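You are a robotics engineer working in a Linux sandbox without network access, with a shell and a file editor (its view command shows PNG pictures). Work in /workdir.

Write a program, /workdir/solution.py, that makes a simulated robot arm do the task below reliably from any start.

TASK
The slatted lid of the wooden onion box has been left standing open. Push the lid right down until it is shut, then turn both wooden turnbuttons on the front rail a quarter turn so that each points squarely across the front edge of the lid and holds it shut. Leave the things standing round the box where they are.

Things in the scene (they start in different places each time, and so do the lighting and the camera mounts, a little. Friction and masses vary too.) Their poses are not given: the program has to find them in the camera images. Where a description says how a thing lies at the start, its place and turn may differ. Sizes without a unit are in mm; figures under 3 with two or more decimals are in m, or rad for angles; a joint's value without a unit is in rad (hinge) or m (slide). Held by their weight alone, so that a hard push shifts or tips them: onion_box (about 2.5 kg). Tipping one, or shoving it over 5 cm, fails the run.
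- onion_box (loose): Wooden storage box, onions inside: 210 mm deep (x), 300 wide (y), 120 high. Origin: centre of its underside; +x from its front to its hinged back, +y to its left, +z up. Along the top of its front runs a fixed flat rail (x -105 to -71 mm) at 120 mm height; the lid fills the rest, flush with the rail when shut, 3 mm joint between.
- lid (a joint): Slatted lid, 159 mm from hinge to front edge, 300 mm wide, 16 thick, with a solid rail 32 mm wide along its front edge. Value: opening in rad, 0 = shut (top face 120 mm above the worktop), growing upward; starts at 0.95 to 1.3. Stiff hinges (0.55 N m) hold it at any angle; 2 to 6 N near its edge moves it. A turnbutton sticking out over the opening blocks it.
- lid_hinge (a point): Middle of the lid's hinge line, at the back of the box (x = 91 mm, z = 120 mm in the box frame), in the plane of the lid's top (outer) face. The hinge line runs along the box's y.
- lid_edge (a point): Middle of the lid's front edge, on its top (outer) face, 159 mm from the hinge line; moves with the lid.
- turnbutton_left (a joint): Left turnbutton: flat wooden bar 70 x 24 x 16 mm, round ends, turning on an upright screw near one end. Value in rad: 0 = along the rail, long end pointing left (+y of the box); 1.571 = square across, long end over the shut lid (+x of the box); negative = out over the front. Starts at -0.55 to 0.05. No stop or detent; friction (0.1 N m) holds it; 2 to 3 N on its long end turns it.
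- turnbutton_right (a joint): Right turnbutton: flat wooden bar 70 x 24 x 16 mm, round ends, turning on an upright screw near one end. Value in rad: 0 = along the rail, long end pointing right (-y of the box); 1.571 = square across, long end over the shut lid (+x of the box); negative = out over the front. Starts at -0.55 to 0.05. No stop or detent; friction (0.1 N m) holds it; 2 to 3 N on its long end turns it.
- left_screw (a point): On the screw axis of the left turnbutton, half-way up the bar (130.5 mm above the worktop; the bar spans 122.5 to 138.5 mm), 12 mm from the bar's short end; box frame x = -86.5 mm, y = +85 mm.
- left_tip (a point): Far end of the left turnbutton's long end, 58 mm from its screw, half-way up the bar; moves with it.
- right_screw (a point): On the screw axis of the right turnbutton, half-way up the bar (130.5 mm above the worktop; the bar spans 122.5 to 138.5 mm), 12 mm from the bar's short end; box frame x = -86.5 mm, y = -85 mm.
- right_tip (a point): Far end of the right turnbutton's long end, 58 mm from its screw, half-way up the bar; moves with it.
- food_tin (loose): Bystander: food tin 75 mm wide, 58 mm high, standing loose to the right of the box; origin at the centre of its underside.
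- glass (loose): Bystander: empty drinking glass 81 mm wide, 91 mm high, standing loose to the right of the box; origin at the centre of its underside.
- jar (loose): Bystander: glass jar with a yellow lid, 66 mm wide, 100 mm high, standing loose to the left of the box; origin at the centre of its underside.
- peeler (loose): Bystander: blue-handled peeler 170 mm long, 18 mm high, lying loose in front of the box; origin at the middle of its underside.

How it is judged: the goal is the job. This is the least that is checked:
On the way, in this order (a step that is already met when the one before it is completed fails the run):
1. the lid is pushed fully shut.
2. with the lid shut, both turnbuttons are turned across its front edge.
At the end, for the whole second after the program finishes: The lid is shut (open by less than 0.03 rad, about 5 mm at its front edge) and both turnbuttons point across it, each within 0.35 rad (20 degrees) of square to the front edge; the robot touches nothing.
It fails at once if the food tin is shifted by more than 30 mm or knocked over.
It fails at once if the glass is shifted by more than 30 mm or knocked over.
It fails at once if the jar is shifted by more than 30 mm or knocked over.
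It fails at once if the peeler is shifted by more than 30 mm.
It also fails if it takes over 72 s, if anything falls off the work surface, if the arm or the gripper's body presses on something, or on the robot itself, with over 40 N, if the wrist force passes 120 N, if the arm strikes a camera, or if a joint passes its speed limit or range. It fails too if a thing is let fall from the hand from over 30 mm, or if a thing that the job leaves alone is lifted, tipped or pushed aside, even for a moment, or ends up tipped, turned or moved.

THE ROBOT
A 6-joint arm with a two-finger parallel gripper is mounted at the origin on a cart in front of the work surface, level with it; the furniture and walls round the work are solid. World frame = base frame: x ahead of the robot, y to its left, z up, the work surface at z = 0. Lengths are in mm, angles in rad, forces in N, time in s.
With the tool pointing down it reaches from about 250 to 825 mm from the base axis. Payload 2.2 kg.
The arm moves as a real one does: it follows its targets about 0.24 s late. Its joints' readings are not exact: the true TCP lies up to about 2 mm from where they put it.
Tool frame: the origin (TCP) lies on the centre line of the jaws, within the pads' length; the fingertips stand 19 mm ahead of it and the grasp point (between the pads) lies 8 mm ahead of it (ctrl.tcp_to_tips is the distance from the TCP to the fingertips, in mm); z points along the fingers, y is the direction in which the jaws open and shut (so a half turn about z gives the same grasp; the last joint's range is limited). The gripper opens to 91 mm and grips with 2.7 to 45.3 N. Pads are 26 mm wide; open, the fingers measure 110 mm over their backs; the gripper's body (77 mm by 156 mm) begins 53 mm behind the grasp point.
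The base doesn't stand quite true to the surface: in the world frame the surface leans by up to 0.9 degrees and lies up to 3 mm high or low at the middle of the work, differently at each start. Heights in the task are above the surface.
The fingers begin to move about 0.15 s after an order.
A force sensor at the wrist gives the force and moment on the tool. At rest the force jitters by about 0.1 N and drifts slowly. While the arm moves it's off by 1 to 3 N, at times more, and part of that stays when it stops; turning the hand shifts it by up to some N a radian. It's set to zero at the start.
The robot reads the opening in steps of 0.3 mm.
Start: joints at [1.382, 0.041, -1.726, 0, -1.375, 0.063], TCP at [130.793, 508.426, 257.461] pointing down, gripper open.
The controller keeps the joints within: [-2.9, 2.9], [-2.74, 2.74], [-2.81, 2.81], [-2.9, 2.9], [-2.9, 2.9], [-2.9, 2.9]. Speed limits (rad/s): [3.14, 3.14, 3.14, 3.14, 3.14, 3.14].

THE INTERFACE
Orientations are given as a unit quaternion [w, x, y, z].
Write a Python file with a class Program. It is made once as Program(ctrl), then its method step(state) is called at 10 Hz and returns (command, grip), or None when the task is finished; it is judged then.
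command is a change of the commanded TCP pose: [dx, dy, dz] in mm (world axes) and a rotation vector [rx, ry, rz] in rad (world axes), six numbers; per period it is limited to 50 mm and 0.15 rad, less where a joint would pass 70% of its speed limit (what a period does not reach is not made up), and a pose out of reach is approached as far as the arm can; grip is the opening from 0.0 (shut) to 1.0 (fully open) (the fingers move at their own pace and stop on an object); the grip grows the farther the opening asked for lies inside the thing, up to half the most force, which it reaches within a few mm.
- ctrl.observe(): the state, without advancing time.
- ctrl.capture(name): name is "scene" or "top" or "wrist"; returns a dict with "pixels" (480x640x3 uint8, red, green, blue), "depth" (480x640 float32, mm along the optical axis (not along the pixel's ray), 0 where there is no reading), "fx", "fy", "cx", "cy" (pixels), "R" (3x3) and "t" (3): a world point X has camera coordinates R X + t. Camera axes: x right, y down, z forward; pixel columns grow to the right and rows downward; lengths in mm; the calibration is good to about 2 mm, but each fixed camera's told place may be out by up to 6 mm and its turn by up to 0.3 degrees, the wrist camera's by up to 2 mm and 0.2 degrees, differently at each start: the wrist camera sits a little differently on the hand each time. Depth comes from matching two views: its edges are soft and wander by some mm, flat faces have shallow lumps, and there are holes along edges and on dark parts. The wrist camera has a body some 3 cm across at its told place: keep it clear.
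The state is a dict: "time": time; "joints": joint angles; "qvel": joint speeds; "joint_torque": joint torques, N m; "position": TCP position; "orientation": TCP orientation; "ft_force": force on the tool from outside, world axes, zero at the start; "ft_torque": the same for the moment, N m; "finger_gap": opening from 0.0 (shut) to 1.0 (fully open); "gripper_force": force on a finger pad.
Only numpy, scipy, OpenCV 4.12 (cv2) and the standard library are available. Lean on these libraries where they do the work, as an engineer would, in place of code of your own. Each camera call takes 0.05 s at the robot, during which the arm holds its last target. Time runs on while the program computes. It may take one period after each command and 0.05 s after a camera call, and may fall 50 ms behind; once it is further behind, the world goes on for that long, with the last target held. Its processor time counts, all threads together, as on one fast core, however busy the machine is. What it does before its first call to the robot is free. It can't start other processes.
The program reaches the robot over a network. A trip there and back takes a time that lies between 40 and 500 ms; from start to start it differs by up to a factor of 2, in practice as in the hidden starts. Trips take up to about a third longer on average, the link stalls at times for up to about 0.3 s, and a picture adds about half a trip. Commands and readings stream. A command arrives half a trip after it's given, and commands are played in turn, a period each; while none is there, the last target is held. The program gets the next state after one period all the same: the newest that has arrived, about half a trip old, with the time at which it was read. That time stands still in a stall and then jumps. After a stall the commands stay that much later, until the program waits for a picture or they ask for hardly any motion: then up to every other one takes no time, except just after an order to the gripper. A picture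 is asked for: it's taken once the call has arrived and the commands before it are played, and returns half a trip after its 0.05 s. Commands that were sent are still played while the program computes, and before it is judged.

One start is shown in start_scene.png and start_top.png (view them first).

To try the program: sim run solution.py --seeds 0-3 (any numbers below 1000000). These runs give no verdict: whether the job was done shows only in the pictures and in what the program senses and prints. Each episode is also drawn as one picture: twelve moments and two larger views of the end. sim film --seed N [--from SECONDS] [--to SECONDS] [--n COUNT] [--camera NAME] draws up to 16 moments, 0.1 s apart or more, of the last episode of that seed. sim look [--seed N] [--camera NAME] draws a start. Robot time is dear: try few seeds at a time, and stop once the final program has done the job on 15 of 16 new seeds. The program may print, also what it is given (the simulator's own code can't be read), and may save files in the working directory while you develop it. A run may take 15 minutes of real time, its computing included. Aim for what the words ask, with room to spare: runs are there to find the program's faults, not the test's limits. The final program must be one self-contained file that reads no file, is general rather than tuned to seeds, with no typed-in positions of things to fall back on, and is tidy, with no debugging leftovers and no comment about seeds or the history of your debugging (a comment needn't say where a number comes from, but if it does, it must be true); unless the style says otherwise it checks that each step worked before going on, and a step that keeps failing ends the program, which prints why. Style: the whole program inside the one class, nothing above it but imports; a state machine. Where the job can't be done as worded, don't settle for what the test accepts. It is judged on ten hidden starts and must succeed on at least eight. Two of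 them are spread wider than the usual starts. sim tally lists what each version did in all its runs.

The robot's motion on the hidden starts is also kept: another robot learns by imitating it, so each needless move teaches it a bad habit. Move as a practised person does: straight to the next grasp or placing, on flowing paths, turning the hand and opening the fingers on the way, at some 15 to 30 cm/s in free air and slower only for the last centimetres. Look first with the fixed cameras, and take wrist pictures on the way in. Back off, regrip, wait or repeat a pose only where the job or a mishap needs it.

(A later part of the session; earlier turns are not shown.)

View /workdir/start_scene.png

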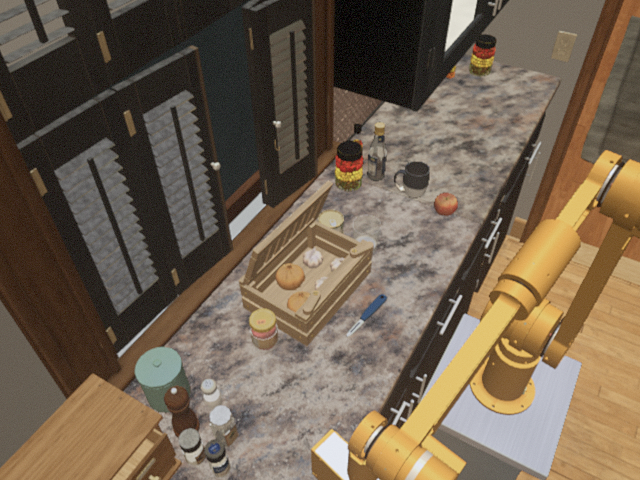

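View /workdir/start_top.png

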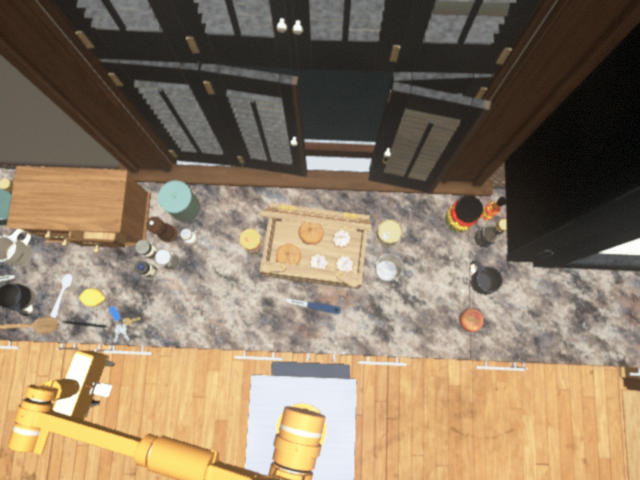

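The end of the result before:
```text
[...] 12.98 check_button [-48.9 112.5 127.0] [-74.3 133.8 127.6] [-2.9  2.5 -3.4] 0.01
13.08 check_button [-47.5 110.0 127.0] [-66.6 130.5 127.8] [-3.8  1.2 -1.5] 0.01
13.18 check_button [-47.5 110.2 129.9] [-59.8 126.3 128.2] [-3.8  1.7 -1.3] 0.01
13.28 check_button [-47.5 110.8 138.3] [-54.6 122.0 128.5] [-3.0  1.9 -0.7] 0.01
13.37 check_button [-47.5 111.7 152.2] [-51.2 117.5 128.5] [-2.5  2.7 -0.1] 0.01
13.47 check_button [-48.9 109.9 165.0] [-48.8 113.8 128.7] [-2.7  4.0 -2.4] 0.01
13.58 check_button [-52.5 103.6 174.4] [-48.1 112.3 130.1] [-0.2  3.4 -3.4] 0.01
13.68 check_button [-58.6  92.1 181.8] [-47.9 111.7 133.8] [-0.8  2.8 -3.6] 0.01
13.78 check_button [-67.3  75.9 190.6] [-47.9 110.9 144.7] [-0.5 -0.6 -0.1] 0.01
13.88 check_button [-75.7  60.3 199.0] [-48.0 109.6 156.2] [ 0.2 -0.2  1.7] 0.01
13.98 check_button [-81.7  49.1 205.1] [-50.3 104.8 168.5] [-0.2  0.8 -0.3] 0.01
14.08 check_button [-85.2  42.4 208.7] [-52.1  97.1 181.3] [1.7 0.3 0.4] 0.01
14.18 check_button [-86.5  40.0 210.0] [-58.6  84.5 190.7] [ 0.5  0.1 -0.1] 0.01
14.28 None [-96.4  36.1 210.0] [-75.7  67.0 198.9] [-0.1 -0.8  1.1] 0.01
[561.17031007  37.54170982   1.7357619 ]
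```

```bash
cd /workdir; cp solution.py push_version.py; python3 - <<'E'
s=open('solution.py').read()
per=s[s.index("    # ------------------------------------------------------------ perception"):]
head='''import cv2
import numpy as np
from scipy.spatial.transform import Rotation


class Program:
    """Shuts the onion box's lid and turns both turnbuttons across it.

    The far finger of the open hand draws the lid down, with the jaws along the
    box's depth, which keeps the hand's body and the wrist camera clear of whatever
    stands behind the box. Each turnbutton is then pinched and twisted about its
    screw: a twist, unlike a push from one side, does not slide the loose box.

    States: locate -> survey -> shut_lid -> press_lid -> check_lid
            -> (reach_bar -> pinch_bar -> twist_bar -> check_twist) for each side
            -> withdraw -> inspect -> done.
    A mishap repeats the step or leads through regroup to survey; too many end the program.
    A state queues its motion and names the next state, which runs once that is played.

    Lengths are in mm, and points are in the box frame unless called world. The hand
    always points down. Its "place" is (x, y, z, heading): the point midway between the
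    fingertips, and the bearing of the hand's camera side from the box's +x.
    """

    # The box.
    WIDTH = 300.0
    TOP = 120.0
    HINGE_X = 91.0
    LID_LENGTH = 159.0
    RAIL_X = -88.0
    SCREW_X, SCREW_Y = -86.5, 85.0
    BAR_LENGTH, BAR_WIDTH, BAR_TOP = 70.0, 24.0, 138.5
    LEFT, RIGHT = 1, -1
    SIDE_NAMES = {LEFT: "left", RIGHT: "right"}
    SQUARE = np.pi / 2

    # The hand.
    POINTING_DOWN = Rotation.from_rotvec([np.pi, 0, 0])
    WIDE_OPEN, ASTRIDE_BAR, PINCH = 91.0, 46.0, 21.5  # finger openings
    WRIST_RANGE = 2.8

    # Motion.
    PERIOD = 0.1
    FREE_SPEED, LID_SPEED, DESCENT_SPEED, LANDING_SPEED = 280.0, 140.0, 90.0, 45.0
    CREEP_SPEED = 6.0
    TURN_SPEED = 1.35
    ACCELERATION = 600.0
    PATH_UNITS = np.array([1, 1, 1, 120.0])  # along a path a radian counts as 120 mm
    SURVEY_PLACE = (-35.0, 5.0, 325.0, np.pi / 2)
    INSPECT_PLACE = (-110.0, 0.0, 205.0, 0.0)
    LID_PUSH_RADIUS = 144.0
    PINCH_RADIUS = 16.0
    PINCH_HEIGHT = TOP + 6.0
    CLEAR_HEIGHT = BAR_TOP + 24.0
    GRIP_CHANGE_TRAVEL = 22.0  # the fingers move only once the hand has lifted off this far

    # Checks.
    PRESS_FORCE = 9.0
    PRESS_DEPTH = 10.0
    BUMP_FORCE = 25.0
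    TOUCH_TOLERANCE = 5.0
    FLUSH_TOLERANCE = 1.5
    WIDTH_TOLERANCE = 3.0
    SQUARE_TOLERANCE = 0.17
    PATIENCE = 2.0  # seconds allowed for the arm or the fingers to arrive
    MAX_MISHAPS = 3

    def __init__(self, ctrl):
        self.ctrl = ctrl
        self.state = self.locate
        self.sensed = None
        self.queue = []  # (command, opening) pairs still to be played
        self.opening = self.WIDE_OPEN
        self.target = self.target_turn = None  # commanded world TCP pose
        self.origin = self.turn = None  # world pose of the box
        self.lid_angle = None
        self.lid_shut = False
        self.press_force = self.PRESS_FORCE
        self.bar_angles = {}
        self.side = None
        self.waited = 0.0
        self.mishaps = 0

    def step(self, state):
        self.sensed = state
        if self.target is None:
            self.target = np.array(state["position"], float)
            self.target_turn = Rotation.from_quat(state["orientation"], scalar_first=True)
        if self.queue and self.state and self.resistance(self.queue[0][0][:3]) > self.BUMP_FORCE:
            self.queue = []
            self.state = self.mishap("the hand bumped into something", self.regroup)
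        while not self.queue:
            if self.state is None:
                return None
            previous, self.state = self.state, self.state()
            self.waited = self.waited + self.PERIOD if self.state == previous else 0.0
        command, self.opening = self.queue.pop(0)
        self.target = self.target + command[:3]
        self.target_turn = Rotation.from_rotvec(command[3:]) * self.target_turn
        return command, self.opening / self.WIDE_OPEN

    # ---------------------------------------------------------------- states

    def locate(self):
        """Find the box with the top camera and fly to a view of its front rail."""
        pose = self.find_box(self.world_points("top"))
        if pose is None:
            return self.mishap("the top camera shows no open box", self.locate)
        self.origin, self.turn = pose
        self.move([(self.SURVEY_PLACE, self.FREE_SPEED, 0)], self.WIDE_OPEN)
        return self.survey

    def survey(self):
        """Measure box, lid and turnbuttons with the wrist camera."""
        world = self.world_points("wrist")
        if not self.refine_box(world):
            return self.mishap("the turnbuttons are not both in view", self.regroup)
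        self.lid_angle = self.measure_lid(self.to_box(world))
        if self.lid_angle is None:
            return self.mishap("the lid is not in view", self.regroup)
        if self.lid_shut and self.lid_angle < 0.03:
            return self.next_bar()
        if max(self.bar_angles.values()) > 0.2:
            return self.failed("a turnbutton sticks out under the open lid")
        return self.shut_lid

    def shut_lid(self):
        """Reach over the lid's edge and draw it down along its own arc."""
        def behind_lid(angle, radius=self.LID_PUSH_RADIUS):
            return (self.HINGE_X - radius * np.cos(angle) - self.WIDE_OPEN / 2,
                    self.SURVEY_PLACE[1], self.TOP + radius * np.sin(angle), np.pi / 2)

        entry = self.lid_angle + 0.13
        path = [(behind_lid(entry, self.LID_LENGTH + 28), self.FREE_SPEED, 30),
                (behind_lid(entry), self.LID_SPEED, 12)]
        path += [(behind_lid(angle), self.LID_SPEED, 12)
                 for angle in np.arange(self.lid_angle - 0.02, 0.15, -0.1)]
        path += [(behind_lid(0.09), self.LID_SPEED, 12), (behind_lid(0.01), self.LANDING_SPEED, 0)]
        self.move(path, self.WIDE_OPEN)
        return self.press_lid

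    def press_lid(self):
        """Creep down until the box takes the load."""
        down = self.turn.apply([0, 0, -self.CREEP_SPEED * self.PERIOD])
        force = self.resistance(down)
        arrived = self.sensed_place()[2] < self.TOP + self.TOUCH_TOLERANCE
        if arrived and force > self.press_force:
            return self.check_lid
        if force > self.BUMP_FORCE:
            return self.mishap("something holds the lid up", self.regroup)
        if self.target_place()[2] < self.TOP - self.PRESS_DEPTH:
            return self.mishap("the finger did not feel the lid come home", self.regroup)
        self.queue.append((np.r_[down, 0, 0, 0], self.opening))
        return self.press_lid

    def check_lid(self):
        """See that the lid lies flush with the rail, and take the box's height from the touch."""
        if not self.lid_is_flush(self.to_box(self.world_points("wrist"))):
            self.press_force += self.PRESS_FORCE / 2
            return self.mishap("the lid is not seen flush with the rail", self.press_lid)
        self.origin = self.origin + self.turn.apply([0, 0, self.sensed_place()[2] - self.TOP])
        self.lid_shut = True
        return self.next_bar()

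    def reach_bar(self):
        """Hop to the turnbutton, turning the hand on the way, and come down astride it."""
        self.bar_angles[self.side] = self.within_wrist_range(self.bar_angles[self.side])
        astride = self.on_bar(self.bar_angles[self.side])
        self.move([(self.raised(self.target_place()), self.FREE_SPEED, 22),
                   (self.raised(astride), self.FREE_SPEED, 22),
                   (astride, self.DESCENT_SPEED, 0)], self.ASTRIDE_BAR)
        return self.pinch_bar

    def pinch_bar(self):
        """Close the fingers until they stop on the bar's flanks."""
        if self.holds_bar():
            return self.twist_bar
        if self.waited > self.PATIENCE:
            return self.mishap(f"the fingers missed the {self.bar_name()}", self.regroup)
        self.hold(self.PINCH)
        return self.pinch_bar

    def twist_bar(self):
        """Turn the hand about the screw until the bar is square."""
        angles = np.linspace(self.bar_angles[self.side], self.SQUARE, 9)[1:]
        self.move([(self.on_bar(angle), self.FREE_SPEED, 10) for angle in angles], self.PINCH)
        return self.check_twist

    def check_twist(self):
        """Once the hand is square with the bar still flat between its pads, let go."""
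        if abs(self.sensed_place()[3]) < 0.08 and self.holds_bar():
            self.bar_angles[self.side] = self.SQUARE
            self.hold(self.ASTRIDE_BAR)
            return self.next_bar()
        if self.waited > self.PATIENCE:
            return self.mishap(f"the {self.bar_name()} did not follow the hand", self.regroup)
        self.hold(self.PINCH)
        return self.check_twist

    def withdraw(self):
        """Lift away to where the wrist camera sees both turnbuttons."""
        self.move([(self.raised(self.target_place()), self.FREE_SPEED, 22),
                   (self.INSPECT_PLACE, self.FREE_SPEED, 0)], self.opening)
        return self.inspect

    def inspect(self):
        """See the finished job."""
        world = self.world_points("wrist")
        if not self.refine_box(world) or not self.lid_is_flush(self.to_box(world)):
            return self.mishap("the box is not seen shut with both turnbuttons", self.regroup)
        if self.next_bar() == self.reach_bar:
            return self.mishap(f"the {self.bar_name()} is not square", self.reach_bar)
        return self.done

    def regroup(self):
        """Let go, lift clear and go back for another survey."""
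        self.let_go()
        here = self.target_place()
        lifted = (*here[:2], min(here[2] + 70, self.SURVEY_PLACE[2]), here[3])
        self.move([(lifted, self.LID_SPEED, 20), (self.SURVEY_PLACE, self.FREE_SPEED, 0)],
                  self.WIDE_OPEN)
        return self.survey

    def done(self):
        left, right = self.bar_angles[self.LEFT], self.bar_angles[self.RIGHT]
        print(f"Done: lid shut, turnbuttons at {left:.2f} rad (left) and {right:.2f} rad (right).")
        return None

    # ----------------------------------------------------------- transitions

    def next_bar(self):
        """Go on to a turnbutton that is not yet square, or withdraw if there is none."""
        for side in (self.LEFT, self.RIGHT):
            if abs(self.bar_angles[side] - self.SQUARE) > self.SQUARE_TOLERANCE:
                self.side = side
                return self.reach_bar
        return self.withdraw

    def mishap(self, reason, remedy):
        self.mishaps += 1
        if self.mishaps > self.MAX_MISHAPS:
            return self.failed(reason)
        print(f"Trying again: {reason}.")
        return remedy

    def failed(self, reason):
        """End the program, with the hand lifted off the box."""
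        print(f"Giving up: {reason}.")
        if self.origin is not None:
            self.let_go()
            self.move([(self.target_place() + [0, 0, 40, 0], self.LID_SPEED, 0)], self.opening)
        return None

    def bar_name(self):
        return f"{self.SIDE_NAMES[self.side]} turnbutton"

    # -------------------------------------------------------------- geometry

    def to_box(self, world):
        return (world - self.origin) @ self.turn.as_matrix()

    def place(self, world_tcp, world_turn):
        camera_side = (self.turn.inv() * world_turn).apply([1, 0, 0])
        return np.r_[self.to_box(world_tcp) - [0, 0, self.ctrl.tcp_to_tips],
                     np.arctan2(camera_side[1], camera_side[0])]

    def target_place(self):
        return self.place(self.target, self.target_turn)

    def sensed_place(self):
        return self.place(self.sensed["position"],
                          Rotation.from_quat(self.sensed["orientation"], scalar_first=True))

    def raised(self, place):
        return (*place[:2], max(place[2], self.CLEAR_HEIGHT), place[3])

    def screw(self, side):
        return np.array([self.SCREW_X, side * self.SCREW_Y])

    def on_bar(self, angle):
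        """The hand's place on the current bar when that stands at `angle`."""
        along = np.array([np.sin(angle), self.side * np.cos(angle)])
        return (*(self.screw(self.side) + self.PINCH_RADIUS * along), self.PINCH_HEIGHT,
                self.side * (self.SQUARE - angle))

    def within_wrist_range(self, angle):
        """The nearest bar angle that the last joint can match; the pinch makes up the rest."""
        there = self.on_bar(angle)
        world, here = self.origin + self.turn.apply(there[:3]), self.sensed["position"]
        swing = np.arctan2(world[1], world[0]) - np.arctan2(here[1], here[0])
        joint = self.sensed["joints"][5] + swing - (there[3] - self.sensed_place()[3])
        return angle + self.side * (np.clip(joint, -self.WRIST_RANGE, self.WRIST_RANGE) - joint)

    # ------------------------------------------------------ touch and motion

    def resistance(self, direction):
        """The part of the sensed force that opposes a motion in this world direction."""
        return -np.dot(self.sensed["ft_force"], direction) / (np.linalg.norm(direction) + 1e-9)

    def holds_bar(self):
        gap = self.sensed["finger_gap"] * self.WIDE_OPEN
        return abs(gap - self.BAR_WIDTH) < self.WIDTH_TOLERANCE and self.sensed["gripper_force"] > 2

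    def hold(self, opening):
        """Keep the hand still for one period, with the fingers at or bound for `opening`."""
        self.opening = opening
        self.queue.append((np.zeros(6), opening))

    def let_go(self):
        if self.opening < self.ASTRIDE_BAR:
            self.hold(self.ASTRIDE_BAR)

    def move(self, waypoints, opening):
        """Queue one flowing motion from rest to rest.

        A waypoint is (place, speed on the way there, length over which its corner is rounded).
        """
        points, speeds = self.rounded_path(self.target_place(), waypoints)
        if len(points) < 3:
            return
        lengths = np.linalg.norm(np.diff(points, axis=0), axis=1)
        times = self.path_times(points, lengths, speeds)
        ticks = np.linspace(0, times[-1], int(np.ceil(times[-1] / self.PERIOD)) + 1)
        places = np.column_stack([np.interp(ticks, times, axis) for axis in points.T]) / self.PATH_UNITS
        travel = np.interp(ticks, times, np.r_[0, np.cumsum(lengths)])

        # Any lean of the hand against the box is taken out along the way.
        turns = self.turn * Rotation.from_rotvec(np.outer(places[:, 3], [0, 0, 1])) * self.POINTING_DOWN
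        lean = (self.target_turn * turns[0].inv()).as_rotvec()
        turns = Rotation.from_rotvec(np.outer(1 - travel / travel[-1], lean)) * turns
        commands = np.hstack([self.turn.apply(np.diff(places[:, :3], axis=0)),
                              (turns[1:] * turns[:-1].inv()).as_rotvec()])
        self.queue += [(command, opening if gone > self.GRIP_CHANGE_TRAVEL else self.opening)
                       for command, gone in zip(commands, travel[1:])]

    def rounded_path(self, start, waypoints):
        """Closely spaced points along the waypoints, in path units, and the speed allowed at each."""
        corners = np.array([start] + [place for place, _, _ in waypoints]) * self.PATH_UNITS
        points, speeds = [corners[0]], [0.0]
        t = np.linspace(0, 1, 41)[1:, None]
        for i, (_, speed, rounding) in enumerate(waypoints, 1):
            corner = corners[i]
            ends = [corner, corner]
            if i < len(waypoints):
                legs = corners[[i - 1, i + 1]] - corner
                ends = [corner + leg * min(0.5, rounding / (np.linalg.norm(leg) + 1e-9))
                        for leg in legs]
            line = points[-1] + t * (ends[0] - points[-1])
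            bend = (1 - t) ** 2 * ends[0] + 2 * t * (1 - t) * corner + t ** 2 * ends[1]
            for point in np.vstack([line, bend]):
                if np.linalg.norm(point - points[-1]) > 0.2:
                    points.append(point)
                    speeds.append(speed)
        return np.array(points), np.array(speeds)

    def path_times(self, points, lengths, speeds):
        """The time at each point, within the speeds, the turning rate and the acceleration."""
        tangents = np.diff(points, axis=0) / lengths[:, None]
        curvature = 2 * np.linalg.norm(np.diff(tangents, axis=0), axis=1) / (lengths[1:] + lengths[:-1])
        turning = abs(tangents[1:, 3]) / self.PATH_UNITS[3]
        limits = np.min([speeds[1:-1], self.TURN_SPEED / (turning + 1e-9),
                         np.sqrt(self.ACCELERATION / (curvature + 1e-9))], axis=0)
        squares = np.r_[0, limits ** 2, 0]
        gain = 2 * self.ACCELERATION * np.r_[0, np.cumsum(lengths)]
        squares = np.minimum.accumulate(squares - gain) + gain
        squares = np.minimum.accumulate((squares + gain)[::-1])[::-1] - gain
        speeds = np.sqrt(np.maximum(squares, 1.0))
        return np.r_[0, np.cumsum(2 * lengths / (speeds[1:] + speeds[:-1]))]

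'''
per=per.replace("self.BAR_LENGTH / 2 - self.BAR_HALF_WIDTH)","self.BAR_LENGTH - self.BAR_WIDTH) / 2")
per=per.replace('''    def find_bar(''','''    def lid_is_flush(self, points):
        rail = self.strip_height(points, self.RAIL_X, 10)
        lid = self.strip_height(points, self.HINGE_X - self.LID_PUSH_RADIUS, 9)
        return rail is not None and lid is not None and abs(lid - rail) < self.FLUSH_TOLERANCE

    def find_bar(''')
open('solution.py','w').write(head+per)
w=open('wrap.txt').read()
w=w.replace("s.tips(s.target),s.tips(st['position']),s.turn.inv().apply(st['ft_force']),st['finger_gap']","s.target_place()*[1,1,1,57.3],s.sensed_place()*[1,1,1,57.3],np.r_[s.turn.inv().apply(st['ft_force']),st['ft_torque'][2]*100,st['gripper_force'],st['joints'][5]],st['finger_gap']*91")
open('wrap.txt','w').write(w)
E
grep -n "BAR_LENGTH" solution.py; cat solution.py wrap.txt > dev.py; sim run dev.py --seeds 12; python3 show.py -1 48; python3 shots.py 1
```

View /workdir/v.png

```text
32:    BAR_LENGTH, BAR_WIDTH, BAR_TOP = 70.0, 24.0, 138.5
477:            if abs(length - self.BAR_LENGTH) < 12 and len(patch) < 2300:
478:                screw = middle - along * (self.BAR_LENGTH - self.BAR_WIDTH) / 2
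seed 12: ran (18.47 s)
  peaks (forces smoothed over 0.04 s; joint_speed as a share of its limit): {'wrist_N': 22.38, 'joint_speed': 0.4}
  printed:
    0.00 ->survey None {} [532.7  41.2  -1.1] -0.029 [0. 0. 0.]
    2.70 ->press_lid 1.067 {1: -0.4, -1: -0.138} [535.8  34.1   4. ] -0.032 [-0.5  1.1 -1.2]
    6.54 ->pinch_bar 1.067 {1: -0.4, -1: -0.138} [535.8  34.1   1.4] -0.032 [-3.5 -0.3  9.1]
    8.76 ->check_twist 1.067 {1: -0.4, -1: -0.138} [535.8  34.1   1.4] -0.032 [-6.  -0.4  4.2]
    10.86 ->reach_bar 1.067 {1: 1.571, -1: -0.138} [535.8  34.1   1.4] -0.032 [-1.  -6.4 18.7]
    10.96 ->pinch_bar 1.067 {1: 1.571, -1: -0.138} [535.8  34.1   1.4] -0.032 [-1.5 -7.1 19. ]
    13.76 ->check_twist 1.067 {1: 1.571, -1: -0.138} [535.8  34.1   1.4] -0.032 [-2.2  0.8  4.4]
    15.64 ->withdraw 1.067 {1: 1.571, -1: 1.571} [535.8  34.1   1.4] -0.032 [-1.6  5.9 21.3]
    15.76 ->inspect 1.067 {1: 1.571, -1: 1.571} [535.8  34.1   1.4] -0.032 [-2.4  6.5 20.7]
    Done: lid shut, turnbuttons at 1.56 rad (left) and 1.55 rad (right).
    16.86 ->None 1.067 {1: 1.558, -1: 1.555} [535.5  34.2   3.2] -0.031 [-0.5  0.1  1.5]
seed 12 drawn, picture: /workdir/pics/film_15_12.png
1 run
5.34 press_lid [-98.5   5.0 120.2  90.0] [-95.8   4.9 138.5  90.0] [ 0.4 -1.1  0.9 -5.0  0.6 -1.4] 91.01
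5.44 press_lid [-98.5   5.0 119.6  90.0] [-97.0   5.2 131.1  90.0] [ 0.2 -0.7  0.9 -2.7  0.6 -1.4] 91.01
5.53 press_lid [-98.5   5.0 119.0  90.0] [-97.6   5.3 126.7  90.0] [ 0.7 -0.3  0.6 -1.3  0.5 -1.4] 91.01
5.64 press_lid [-98.5   5.0 118.4  90.0] [-97.9   5.4 123.8  90.0] [ 0.6 -0.1  0.4 -1.4  0.5 -1.4] 91.01
5.74 press_lid [-98.5   5.0 117.8  90.0] [-98.0   5.4 122.3  90.0] [ 0.6 -0.1  0.6 -1.6  0.5 -1.4] 91.01
5.83 press_lid [-98.5   5.0 117.2  90.0] [-98.1   5.4 121.5  90.0] [ 0.7 -0.1  1.2  0.4  0.5 -1.4] 91.01
5.93 press_lid [-98.5   5.0 116.6  90.0] [-98.2   5.4 120.5  90.0] [ 0.7  0.1  1.1  1.2  0.5 -1.4] 91.01
6.03 press_lid [-98.5   5.0 116.0  90.0] [-98.2   5.4 119.8  90.0] [ 0.6  0.3  1.1 -0.3  0.5 -1.4] 91.01
6.14 press_lid [-98.5   5.0 115.4  90.0] [-98.3   5.4 119.1  90.0] [ 0.7  0.1  1.5 -0.1  0.5 -1.4] 91.01
6.24 press_lid [-98.5   5.0 114.8  90.0] [-98.3   5.4 118.4  90.0] [ 0.5  0.3  1.4  0.8  0.5 -1.4] 91.01
6.33 press_lid [-98.5   5.0 114.2  90.0] [-98.4   5.4 117.8  90.0] [ 0.7 -0.2  0.9  1.0  0.5 -1.4] 91.01
6.43 press_lid [-98.5   5.0 113.6  90.0] [-98.3   5.4 117.5  90.0] [-0.9 -0.1  5.4 -1.3  2.6 -1.4] 91.01
6.54 pinch_bar [-98.5   5.0 119.2  90.0] [-98.3   5.4 120.0  90.0] [-3.4 -0.4  9.2 -1.2  4.5 -1.4] 91.01
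6.86 pinch_bar [-98.5   5.0 127.8  90.0] [-98.3   5.4 119.9  90.0] [-8.5 -0.9 18.3 -3.5  9.0 -1.4] 91.01
6.96 pinch_bar [-98.5   5.0 141.9  90.0] [-98.2   5.4 119.9  90.0] [-8.5 -0.8 18.8 -4.9  9.2 -1.4] 91.01
7.06 pinch_bar [-98.3   7.5 153.5  90.6] [-98.2   5.4 119.9  90.0] [-8.5 -0.9 18.7 -5.3  9.2 -1.4] 91.01
7.16 pinch_bar [-98.0  13.7 160.0  92.1] [-98.3   5.4 120.0  90.0] [-2.1 -0.3  9.0 -0.2  4.5 -1.4] 91.01
7.26 pinch_bar [-97.3  24.4 162.5  94.7] [-101.9    4.6  121.9   90.0] [-1.8 -0.5 -0.6  0.2  0.0 -1.4] 89.25
7.35 pinch_bar [-96.3  40.4 162.5  98.6] [-102.9    4.8  130.4   90.1] [ 0.2 -0.7  0.2 -0.3  0.0 -1.4] 80.68
7.46 pinch_bar [-95.1  60.8 162.5 103.5] [-100.0    8.1  144.5   90.8] [ 0.0 -0.1  1.4  0.8  0.0 -1.4] 69.08
7.56 pinch_bar [-94.0  78.2 162.5 107.7] [-98.2  14.1 153.8  92.2] [ 0.5 -0.9 -0.2  1.0  0.0 -1.4] 57.99
7.66 pinch_bar [-93.3  90.4 160.8 110.7] [-97.2  24.0 159.4  94.6] [-0.1 -0.7  0.2  0.9  0.0 -1.4] 48.41
7.76 pinch_bar [-92.9  97.1 155.2 112.3] [-95.8  38.2 163.5  98.0] [-0.2  0.0  1.2  0.4  0.0 -1.4] 46.39
7.86 pinch_bar [-92.7  99.7 145.9 112.9] [-94.7  54.6 164.8 101.9] [ 0.1 -0.3  0.7  1.2  0.0 -1.5] 46.14
7.96 pinch_bar [-92.7  99.7 136.9 112.9] [-94.2  70.0 164.7 105.5] [-0.8  0.4  0.8  1.6  0.0 -1.5] 45.88
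8.06 pinch_bar [-92.7  99.7 129.0 112.9] [-94.6  82.1 162.7 108.5] [-1.1 -0.0 -0.2  0.4  0.0 -1.5] 45.88
8.16 pinch_bar [-92.7  99.7 126.0 112.9] [-94.0  90.9 157.4 110.6] [-1.0  0.4 -0.5  0.6  0.0 -1.5] 45.88
8.26 pinch_bar [-92.7  99.7 126.0 112.9] [-92.3  96.4 151.2 111.8] [ 0.2 -0.6  0.2  0.7  0.0 -1.5] 45.88
8.36 pinch_bar [-92.7  99.7 126.0 112.9] [-89.6  99.8 145.6 112.4] [ 0.1  0.1  0.4  0.9  0.0 -1.6] 45.88
8.46 pinch_bar [-92.7  99.7 126.0 112.9] [-89.8 100.4 138.3 112.7] [-0.0  0.4  0.1 -0.2  0.0 -1.6] 45.88
8.54 pinch_bar [-92.7  99.7 126.0 112.9] [-91.0 100.2 133.2 112.8] [-0.2  0.0 -0.5 -0.9  0.0 -1.6] 45.63
8.66 pinch_bar [-92.7  99.7 126.0 112.9] [-91.8 100.1 129.5 112.9] [-0.5 -0.1  0.1 -0.1  0.0 -1.6] 35.80
8.76 check_twist [-92.4  99.8 126.0 111.6] [-92.4 100.0 128.2 112.9] [-5.9 -0.6  4.3 -0.6  2.9 -1.6] 25.21
8.86 check_twist [-91.3 100.1 126.0 107.6] [-92.4 100.1 128.0 112.9] [ -2.0  -0.5   5.0 -13.2  22.7  -1.6] 23.70
8.96 check_twist [-89.5 100.6 126.0 101.1] [-92.4 100.1 128.0 112.9] [ -3.4  -1.1   5.6 -11.8  22.7  -1.6] 23.70
9.06 check_twist [-87.5 100.9 126.0  93.6] [-92.4 100.1 128.0 112.7] [-2.9 -0.5  8.2  2.5 22.7 -1.6] 23.70
9.16 check_twist [-85.4 100.9 126.0  86.2] [-92.0 100.3 127.9 111.2] [-2.1  0.3 13.1  7.3 22.7 -1.5] 23.70
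9.26 check_twist [-83.4 100.6 126.0  78.8] [-91.1 100.6 127.8 107.9] [ 0.1  2.4 21.2 14.9 22.7 -1.5] 23.70
9.36 check_twist [-81.4 100.1 126.0  71.3] [-89.6 101.0 127.9 102.9] [ 1.3  1.6 17.7 15.6 22.7 -1.4] 23.70
9.46 check_twist [-79.5  99.3 126.0  63.9] [-87.7 101.4 127.8  96.8] [ 3.6  0.0 18.0 19.9 22.7 -1.3] 23.70
9.56 check_twist [-77.7  98.3 126.0  56.5] [-85.7 101.6 127.8  90.1] [ 6.8 -2.9 16.4 21.0 22.7 -1.2] 23.70
9.64 check_twist [-76.1  97.0 126.0  49.0] [-83.8 101.5 127.8  84.2] [ 7.1 -3.2 16.1 25.1 22.7 -1.1] 23.70
9.75 check_twist [-74.6  95.6 126.0  41.6] [-81.4 101.1 127.8  76.3] [ 8.8 -3.3 14.9 27.5 22.7 -0.9] 23.70
9.86 check_twist [-73.4  93.9 126.0  34.2] [-79.4 100.5 127.8  68.3] [ 6.5 -2.7 15.9 26.6 22.7 -0.8] 23.70
9.96 check_twist [-72.3  92.2 126.0  26.7] [-77.6  99.6 127.8  60.9] [ 7.5 -2.5 15.8 26.1 22.7 -0.7] 23.70
10.06 check_twist [-71.5  90.3 126.0  19.3] [-76.0  98.4 127.8  53.5] [ 7.5 -4.4 15.8 24.9 22.7 -0.5] 23.70
10.15 check_twist [-70.9  88.3 126.0  11.9] [-74.6  97.2 127.8  46.7] [ 5.9 -2.9 15.8 24.7 22.7 -0.4] 23.70
10.26 check_twist [-70.7  86.5 126.0   5.3] [-73.1  95.4 127.8  38.6] [ 6.8 -3.2 15.5 25.8 22.7 -0.3] 23.70
10.36 check_twist [-70.5  85.4 126.0   1.4] [-71.9  93.6 127.8  31.2] [ 7.0 -3.4 14.9 24.0 22.7 -0.2] 23.70
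10.46 check_twist [-70.5  85.0 126.0  -0.0] [-71.1  91.7 127.8  23.8] [ 6.0 -4.0 16.5 24.0 22.7 -0.0] 23.70
10.56 check_twist [-70.5  85.0 126.0  -0.0] [-70.3  89.7 127.8  16.6] [ 6.6 -4.9 16.7 23.0 22.7  0.1] 23.70
10.66 check_twist [-70.5  85.0 126.0  -0.0] [-69.9  87.8 127.7  10.5] [ 4.4 -5.9 16.0 22.9 22.7  0.2] 23.70
10.74 check_twist [-70.5  85.0 126.0  -0.0] [-69.6  86.6 127.7   6.6] [ 0.9 -8.9 17.5 23.4 22.7  0.3] 23.70
10.86 reach_bar [-70.5  85.0 126.0  -0.0] [-69.4  85.7 127.7   3.3] [-0.5 -6.5 18.7 21.1 22.7  0.3] 23.70
10.96 pinch_bar [-70.5  85.0 129.1  -0.0] [-69.4  85.4 127.7   1.9] [-1.0 -7.2 18.9 22.8 22.7  0.3] 23.70
11.06 pinch_bar [-70.5  85.0 138.2  -0.0] [-69.3  85.3 127.7   1.2] [-0.7 -7.2 18.9 21.0 22.7  0.4] 23.70
11.16 pinch_bar [-70.6  84.5 150.5  -0.3] [-69.9  85.5 126.9   0.8] [-1.8  0.4 -2.4  2.2  0.0  0.4] 24.96
11.26 pinch_bar [-70.9  81.1 158.2  -2.1] [-70.0  85.9 126.6   0.6] [-0.6  0.3  0.1  0.2  0.0  0.4] 34.04
11.36 pinch_bar [-71.6  74.0 162.2  -5.8] [-72.5  85.4 126.5   0.4] [-0.6  0.9 -0.4  1.0  0.0  0.4] 43.62
11.46 pinch_bar [-72.7  62.5 162.5 -11.8] [-74.4  84.8 131.1   0.2] [-1.2  0.1 -0.7  1.5  0.0  0.4] 45.63
11.56 pinch_bar [-74.1  48.0 162.5 -19.5] [-72.6  84.1 142.1  -0.5] [-0.5  0.6  0.9  2.3  0.0  0.4] 45.88
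11.66 pinch_bar [-75.6  33.4 162.5 -27.2] [-71.4  81.3 151.9  -2.3] [0.7 0.4 1.2 1.1 0.0 0.4] 45.88
11.74 pinch_bar [-77.0  18.7 162.5 -34.9] [-71.3  76.4 157.1  -4.9] [-1.2  1.7  0.1  2.1  0.0  0.4] 45.88
11.85 pinch_bar [-78.4   4.1 162.5 -42.6] [-69.9  67.3 162.7 -10.0] [-0.9  0.7 -1.2  1.4  0.0  0.5] 45.88
11.95 pinch_bar [-79.9 -10.6 162.5 -50.4] [-68.4  56.1 166.8 -16.2] [-0.4  0.9  0.6  1.8  0.0  0.6] 45.88
12.06 pinch_bar [-81.3 -25.3 162.5 -58.1] [-69.7  41.4 167.7 -23.8] [ 0.1 -0.3  1.2  1.8  0.0  0.7] 45.88
12.16 pinch_bar [-82.7 -39.9 162.5 -65.8] [-71.0  27.1 167.9 -31.2] [1.0 0.5 0.7 2.0 0.0 0.8] 45.88
12.26 pinch_bar [-84.2 -54.6 162.5 -73.5] [-72.4  12.6 167.9 -38.8] [-0.8 -0.2  1.3  0.9  0.0  0.9] 45.88
12.35 pinch_bar [-85.6 -69.2 162.5 -81.3] [-73.7  -0.8 168.0 -45.8] [ 0.6  0.4 -1.1  0.7  0.0  1.0] 45.88
12.46 pinch_bar [-86.9 -83.0 162.5 -88.5] [-75.2 -16.8 168.0 -54.1] [-0.0  1.1 -0.9  1.6  0.0  1.1] 45.88
12.56 pinch_bar [-87.9 -92.9 161.2 -93.7] [-76.7 -31.6 168.0 -61.8] [ 0.6  1.8 -0.7  1.5  0.0  1.2] 45.88
12.66 pinch_bar [-88.5 -98.5 155.9 -96.7] [-78.1 -46.4 168.0 -69.5] [-0.8  0.5  0.3  2.8  0.0  1.3] 45.88
12.75 pinch_bar [ -88.7 -100.8  146.6  -97.9] [-79.4 -59.7 168.0 -76.5] [-0.2  0.7  0.6  2.1  0.0  1.4] 45.88
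12.85 pinch_bar [ -88.7 -100.8  137.4  -97.9] [-80.8 -73.2 167.8 -83.4] [-0.6 -0.8  1.8  2.5  0.0  1.5] 45.88
12.88 pinch_bar [ -88.7 -100.8  129.1  -97.9] [-81.2 -76.3 167.6 -85.0] [0.5 0.7 1.8 1.1 0.0 1.5] 45.88
13.06 pinch_bar [ -88.7 -100.8  126.0  -97.9] [-84.3 -92.5 163.7 -93.3] [ 0.9 -0.2 -0.4 -0.1  0.0  1.6] 45.88
13.16 pinch_bar [ -88.7 -100.8  126.0  -97.9] [-84.5 -96.8 159.0 -95.6] [ 0.5 -0.0  0.5  1.1  0.0  1.6] 45.88
13.26 pinch_bar [ -88.7 -100.8  126.0  -97.9] [-85.5 -98.8 150.1 -96.8] [ 0.4 -0.2  0.4  1.2  0.0  1.7] 45.88
13.36 pinch_bar [ -88.7 -100.8  126.0  -97.9] [-87.1 -99.7 140.3 -97.4] [ 1.1  1.0 -0.6  1.4  0.0  1.7] 45.88
13.46 pinch_bar [ -88.7 -100.8  126.0  -97.9] [ -88.1 -100.0  133.4  -97.7] [-0.1  0.1 -0.6  1.0  0.0  1.7] 45.88
13.55 pinch_bar [ -88.7 -100.8  126.0  -97.9] [ -88.4 -100.2  130.1  -97.8] [-0.2 -0.0  0.1  0.9  0.0  1.7] 40.84
13.66 pinch_bar [ -88.7 -100.8  126.0  -97.9] [ -88.4 -100.3  128.4  -97.8] [-0.2 -0.0  0.2  1.3  0.0  1.7] 29.50
13.76 check_twist [ -88.3 -100.9  126.0  -96.6] [ -88.7 -100.4  127.7  -97.9] [-2.2  0.7  4.5  6.1 22.6  1.7] 23.70
13.86 check_twist [ -87.2 -100.9  126.0  -92.6] [ -88.7 -100.4  127.7  -97.9] [-2.4  0.6  5.8  6.0 22.6  1.7] 23.70
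13.96 check_twist [ -85.4 -100.9  126.0  -86.1] [ -88.7 -100.4  127.7  -97.9] [-2.7  0.7  6.6  5.5 22.6  1.7] 23.70
14.06 check_twist [ -83.4 -100.6  126.0  -78.6] [ -88.7 -100.5  127.7  -97.9] [-2.8  0.5  7.6  5.2 22.6  1.7] 23.70
14.16 check_twist [ -81.4 -100.1  126.0  -71.2] [ -88.5 -100.5  127.7  -96.9] [-2.3  0.6 11.2 -5.6 22.6  1.7] 23.70
14.26 check_twist [-79.5 -99.3 126.0 -63.8] [ -87.9 -100.6  127.6  -94.4] [-0.1 -1.0 19.1 -7.8 22.7  1.6] 23.70
14.36 check_twist [-77.7 -98.3 126.0 -56.4] [ -86.8 -100.6  127.6  -90.0] [  0.4  -2.1  19.1 -11.9  22.7   1.5] 23.70
14.46 check_twist [-76.0 -97.0 126.0 -49.0] [ -85.3 -100.6  127.5  -84.3] [  1.1   2.0  19.2 -11.8  22.7   1.4] 23.70
14.56 check_twist [-74.6 -95.5 126.0 -41.5] [ -83.5 -100.3  127.5  -77.7] [ 1.5  4.5 19.2 -9.7 22.7  1.3] 23.70
14.66 check_twist [-73.3 -93.9 126.0 -34.1] [-81.8 -99.9 127.5 -70.8] [ -0.1   8.1  19.5 -11.8  22.7   1.2] 23.70
14.75 check_twist [-72.3 -92.2 126.0 -26.7] [-80.1 -99.2 127.5 -64.2] [  0.4   7.7  19.9 -13.6  22.7   1.1] 23.70
14.86 check_twist [-71.5 -90.3 126.0 -19.3] [-78.3 -98.2 127.5 -56.3] [ -0.3   7.3  20.7 -13.8  22.7   1.0] 23.70
14.96 check_twist [-70.9 -88.3 126.0 -11.9] [-76.7 -97.0 127.5 -48.9] [ -0.5   5.9  19.5 -14.3  22.7   0.8] 23.70
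15.06 check_twist [-70.7 -86.5 126.0  -5.3] [-75.3 -95.6 127.5 -41.5] [ -0.1   5.9  19.3 -15.7  22.7   0.7] 23.70
15.15 check_twist [-70.5 -85.4 126.0  -1.4] [-74.2 -94.2 127.5 -34.7] [ -1.4   7.5  19.9 -15.0  22.7   0.6] 23.70
15.26 check_twist [-70.5 -85.0 126.0  -0.0] [-73.1 -92.4 127.5 -26.7] [  0.1   7.1  20.1 -16.8  22.7   0.5] 23.70
15.36 check_twist [-70.5 -85.0 126.0  -0.0] [-72.4 -90.6 127.4 -19.4] [  0.9   6.1  18.7 -16.1  22.7   0.3] 23.70
15.46 check_twist [-70.5 -85.0 126.0  -0.0] [-71.9 -88.9 127.4 -12.7] [  0.3   6.6  19.2 -17.4  22.7   0.2] 23.70
15.56 check_twist [-70.5 -85.0 126.0  -0.0] [-71.6 -87.5 127.4  -7.5] [ -0.8   6.3  19.6 -16.3  22.7   0.1] 23.70
15.64 withdraw [-70.5 -85.0 126.0  -0.0] [-71.5 -86.7 127.4  -4.5] [ -1.4   5.8  21.3 -15.5  22.7   0.1] 23.70
15.76 inspect [-70.5 -85.0 128.8  -0.0] [-71.5 -86.1 127.4  -2.2] [ -2.3   6.3  20.7 -15.3  22.7   0.0] 23.70
15.86 inspect [-70.5 -85.0 137.1  -0.0] [-71.5 -85.9 127.4  -1.3] [ -2.6   6.2  21.1 -16.3  22.7   0.0] 23.70
15.96 inspect [-70.7 -84.5 149.8  -0.0] [-71.4 -85.7 127.4  -0.9] [ -2.6   6.4  21.5 -15.6  22.7   0.0] 23.70
16.06 inspect [-72.7 -80.2 160.5  -0.0] [-72.0 -85.9 125.8  -0.6] [-1.4  0.0 -1.5  2.6  0.0  0.0] 29.75
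16.16 inspect [-77.1 -70.8 169.3  -0.0] [-71.9 -85.9 125.7  -0.5] [-0.4  0.3 -0.1  1.2  0.0  0.0] 40.34
16.26 inspect [-84.2 -55.5 177.2  -0.0] [-74.0 -85.7 127.6  -0.4] [-0.7  0.6 -0.4  0.2  0.0  0.0] 45.38
16.36 inspect [-93.0 -36.5 186.8  -0.0] [-73.3 -84.6 137.2  -0.2] [ 0.0  0.6 -0.2  1.0  0.0  0.0] 45.88
16.44 inspect [-100.4  -20.6  194.7   -0.0] [-72.7 -82.2 147.4  -0.1] [ 0.0  0.2 -0.6  1.4  0.0  0.0] 45.88
16.55 inspect [-105.7   -9.2  200.4   -0.0] [-74.6 -75.5 159.4  -0.1] [ 0.2  0.9  1.0 -0.7  0.0  0.0] 45.88
16.66 inspect [-108.9   -2.4  203.8    0.0] [-78.6 -63.7 170.9  -0.1] [ 0.9  0.6 -0.2  0.8  0.0  0.1] 45.88
16.76 inspect [-110.0    0.0  205.0    0.0] [-82.6 -49.0 182.9  -0.0] [-0.7 -0.3  0.5  0.1  0.0  0.1] 45.88
16.86 None [-109.7    0.1  203.2   -0.1] [-87.9 -33.3 191.3  -0.0] [-0.5  0.0  1.5  1.1  0.0  0.1] 45.88
```

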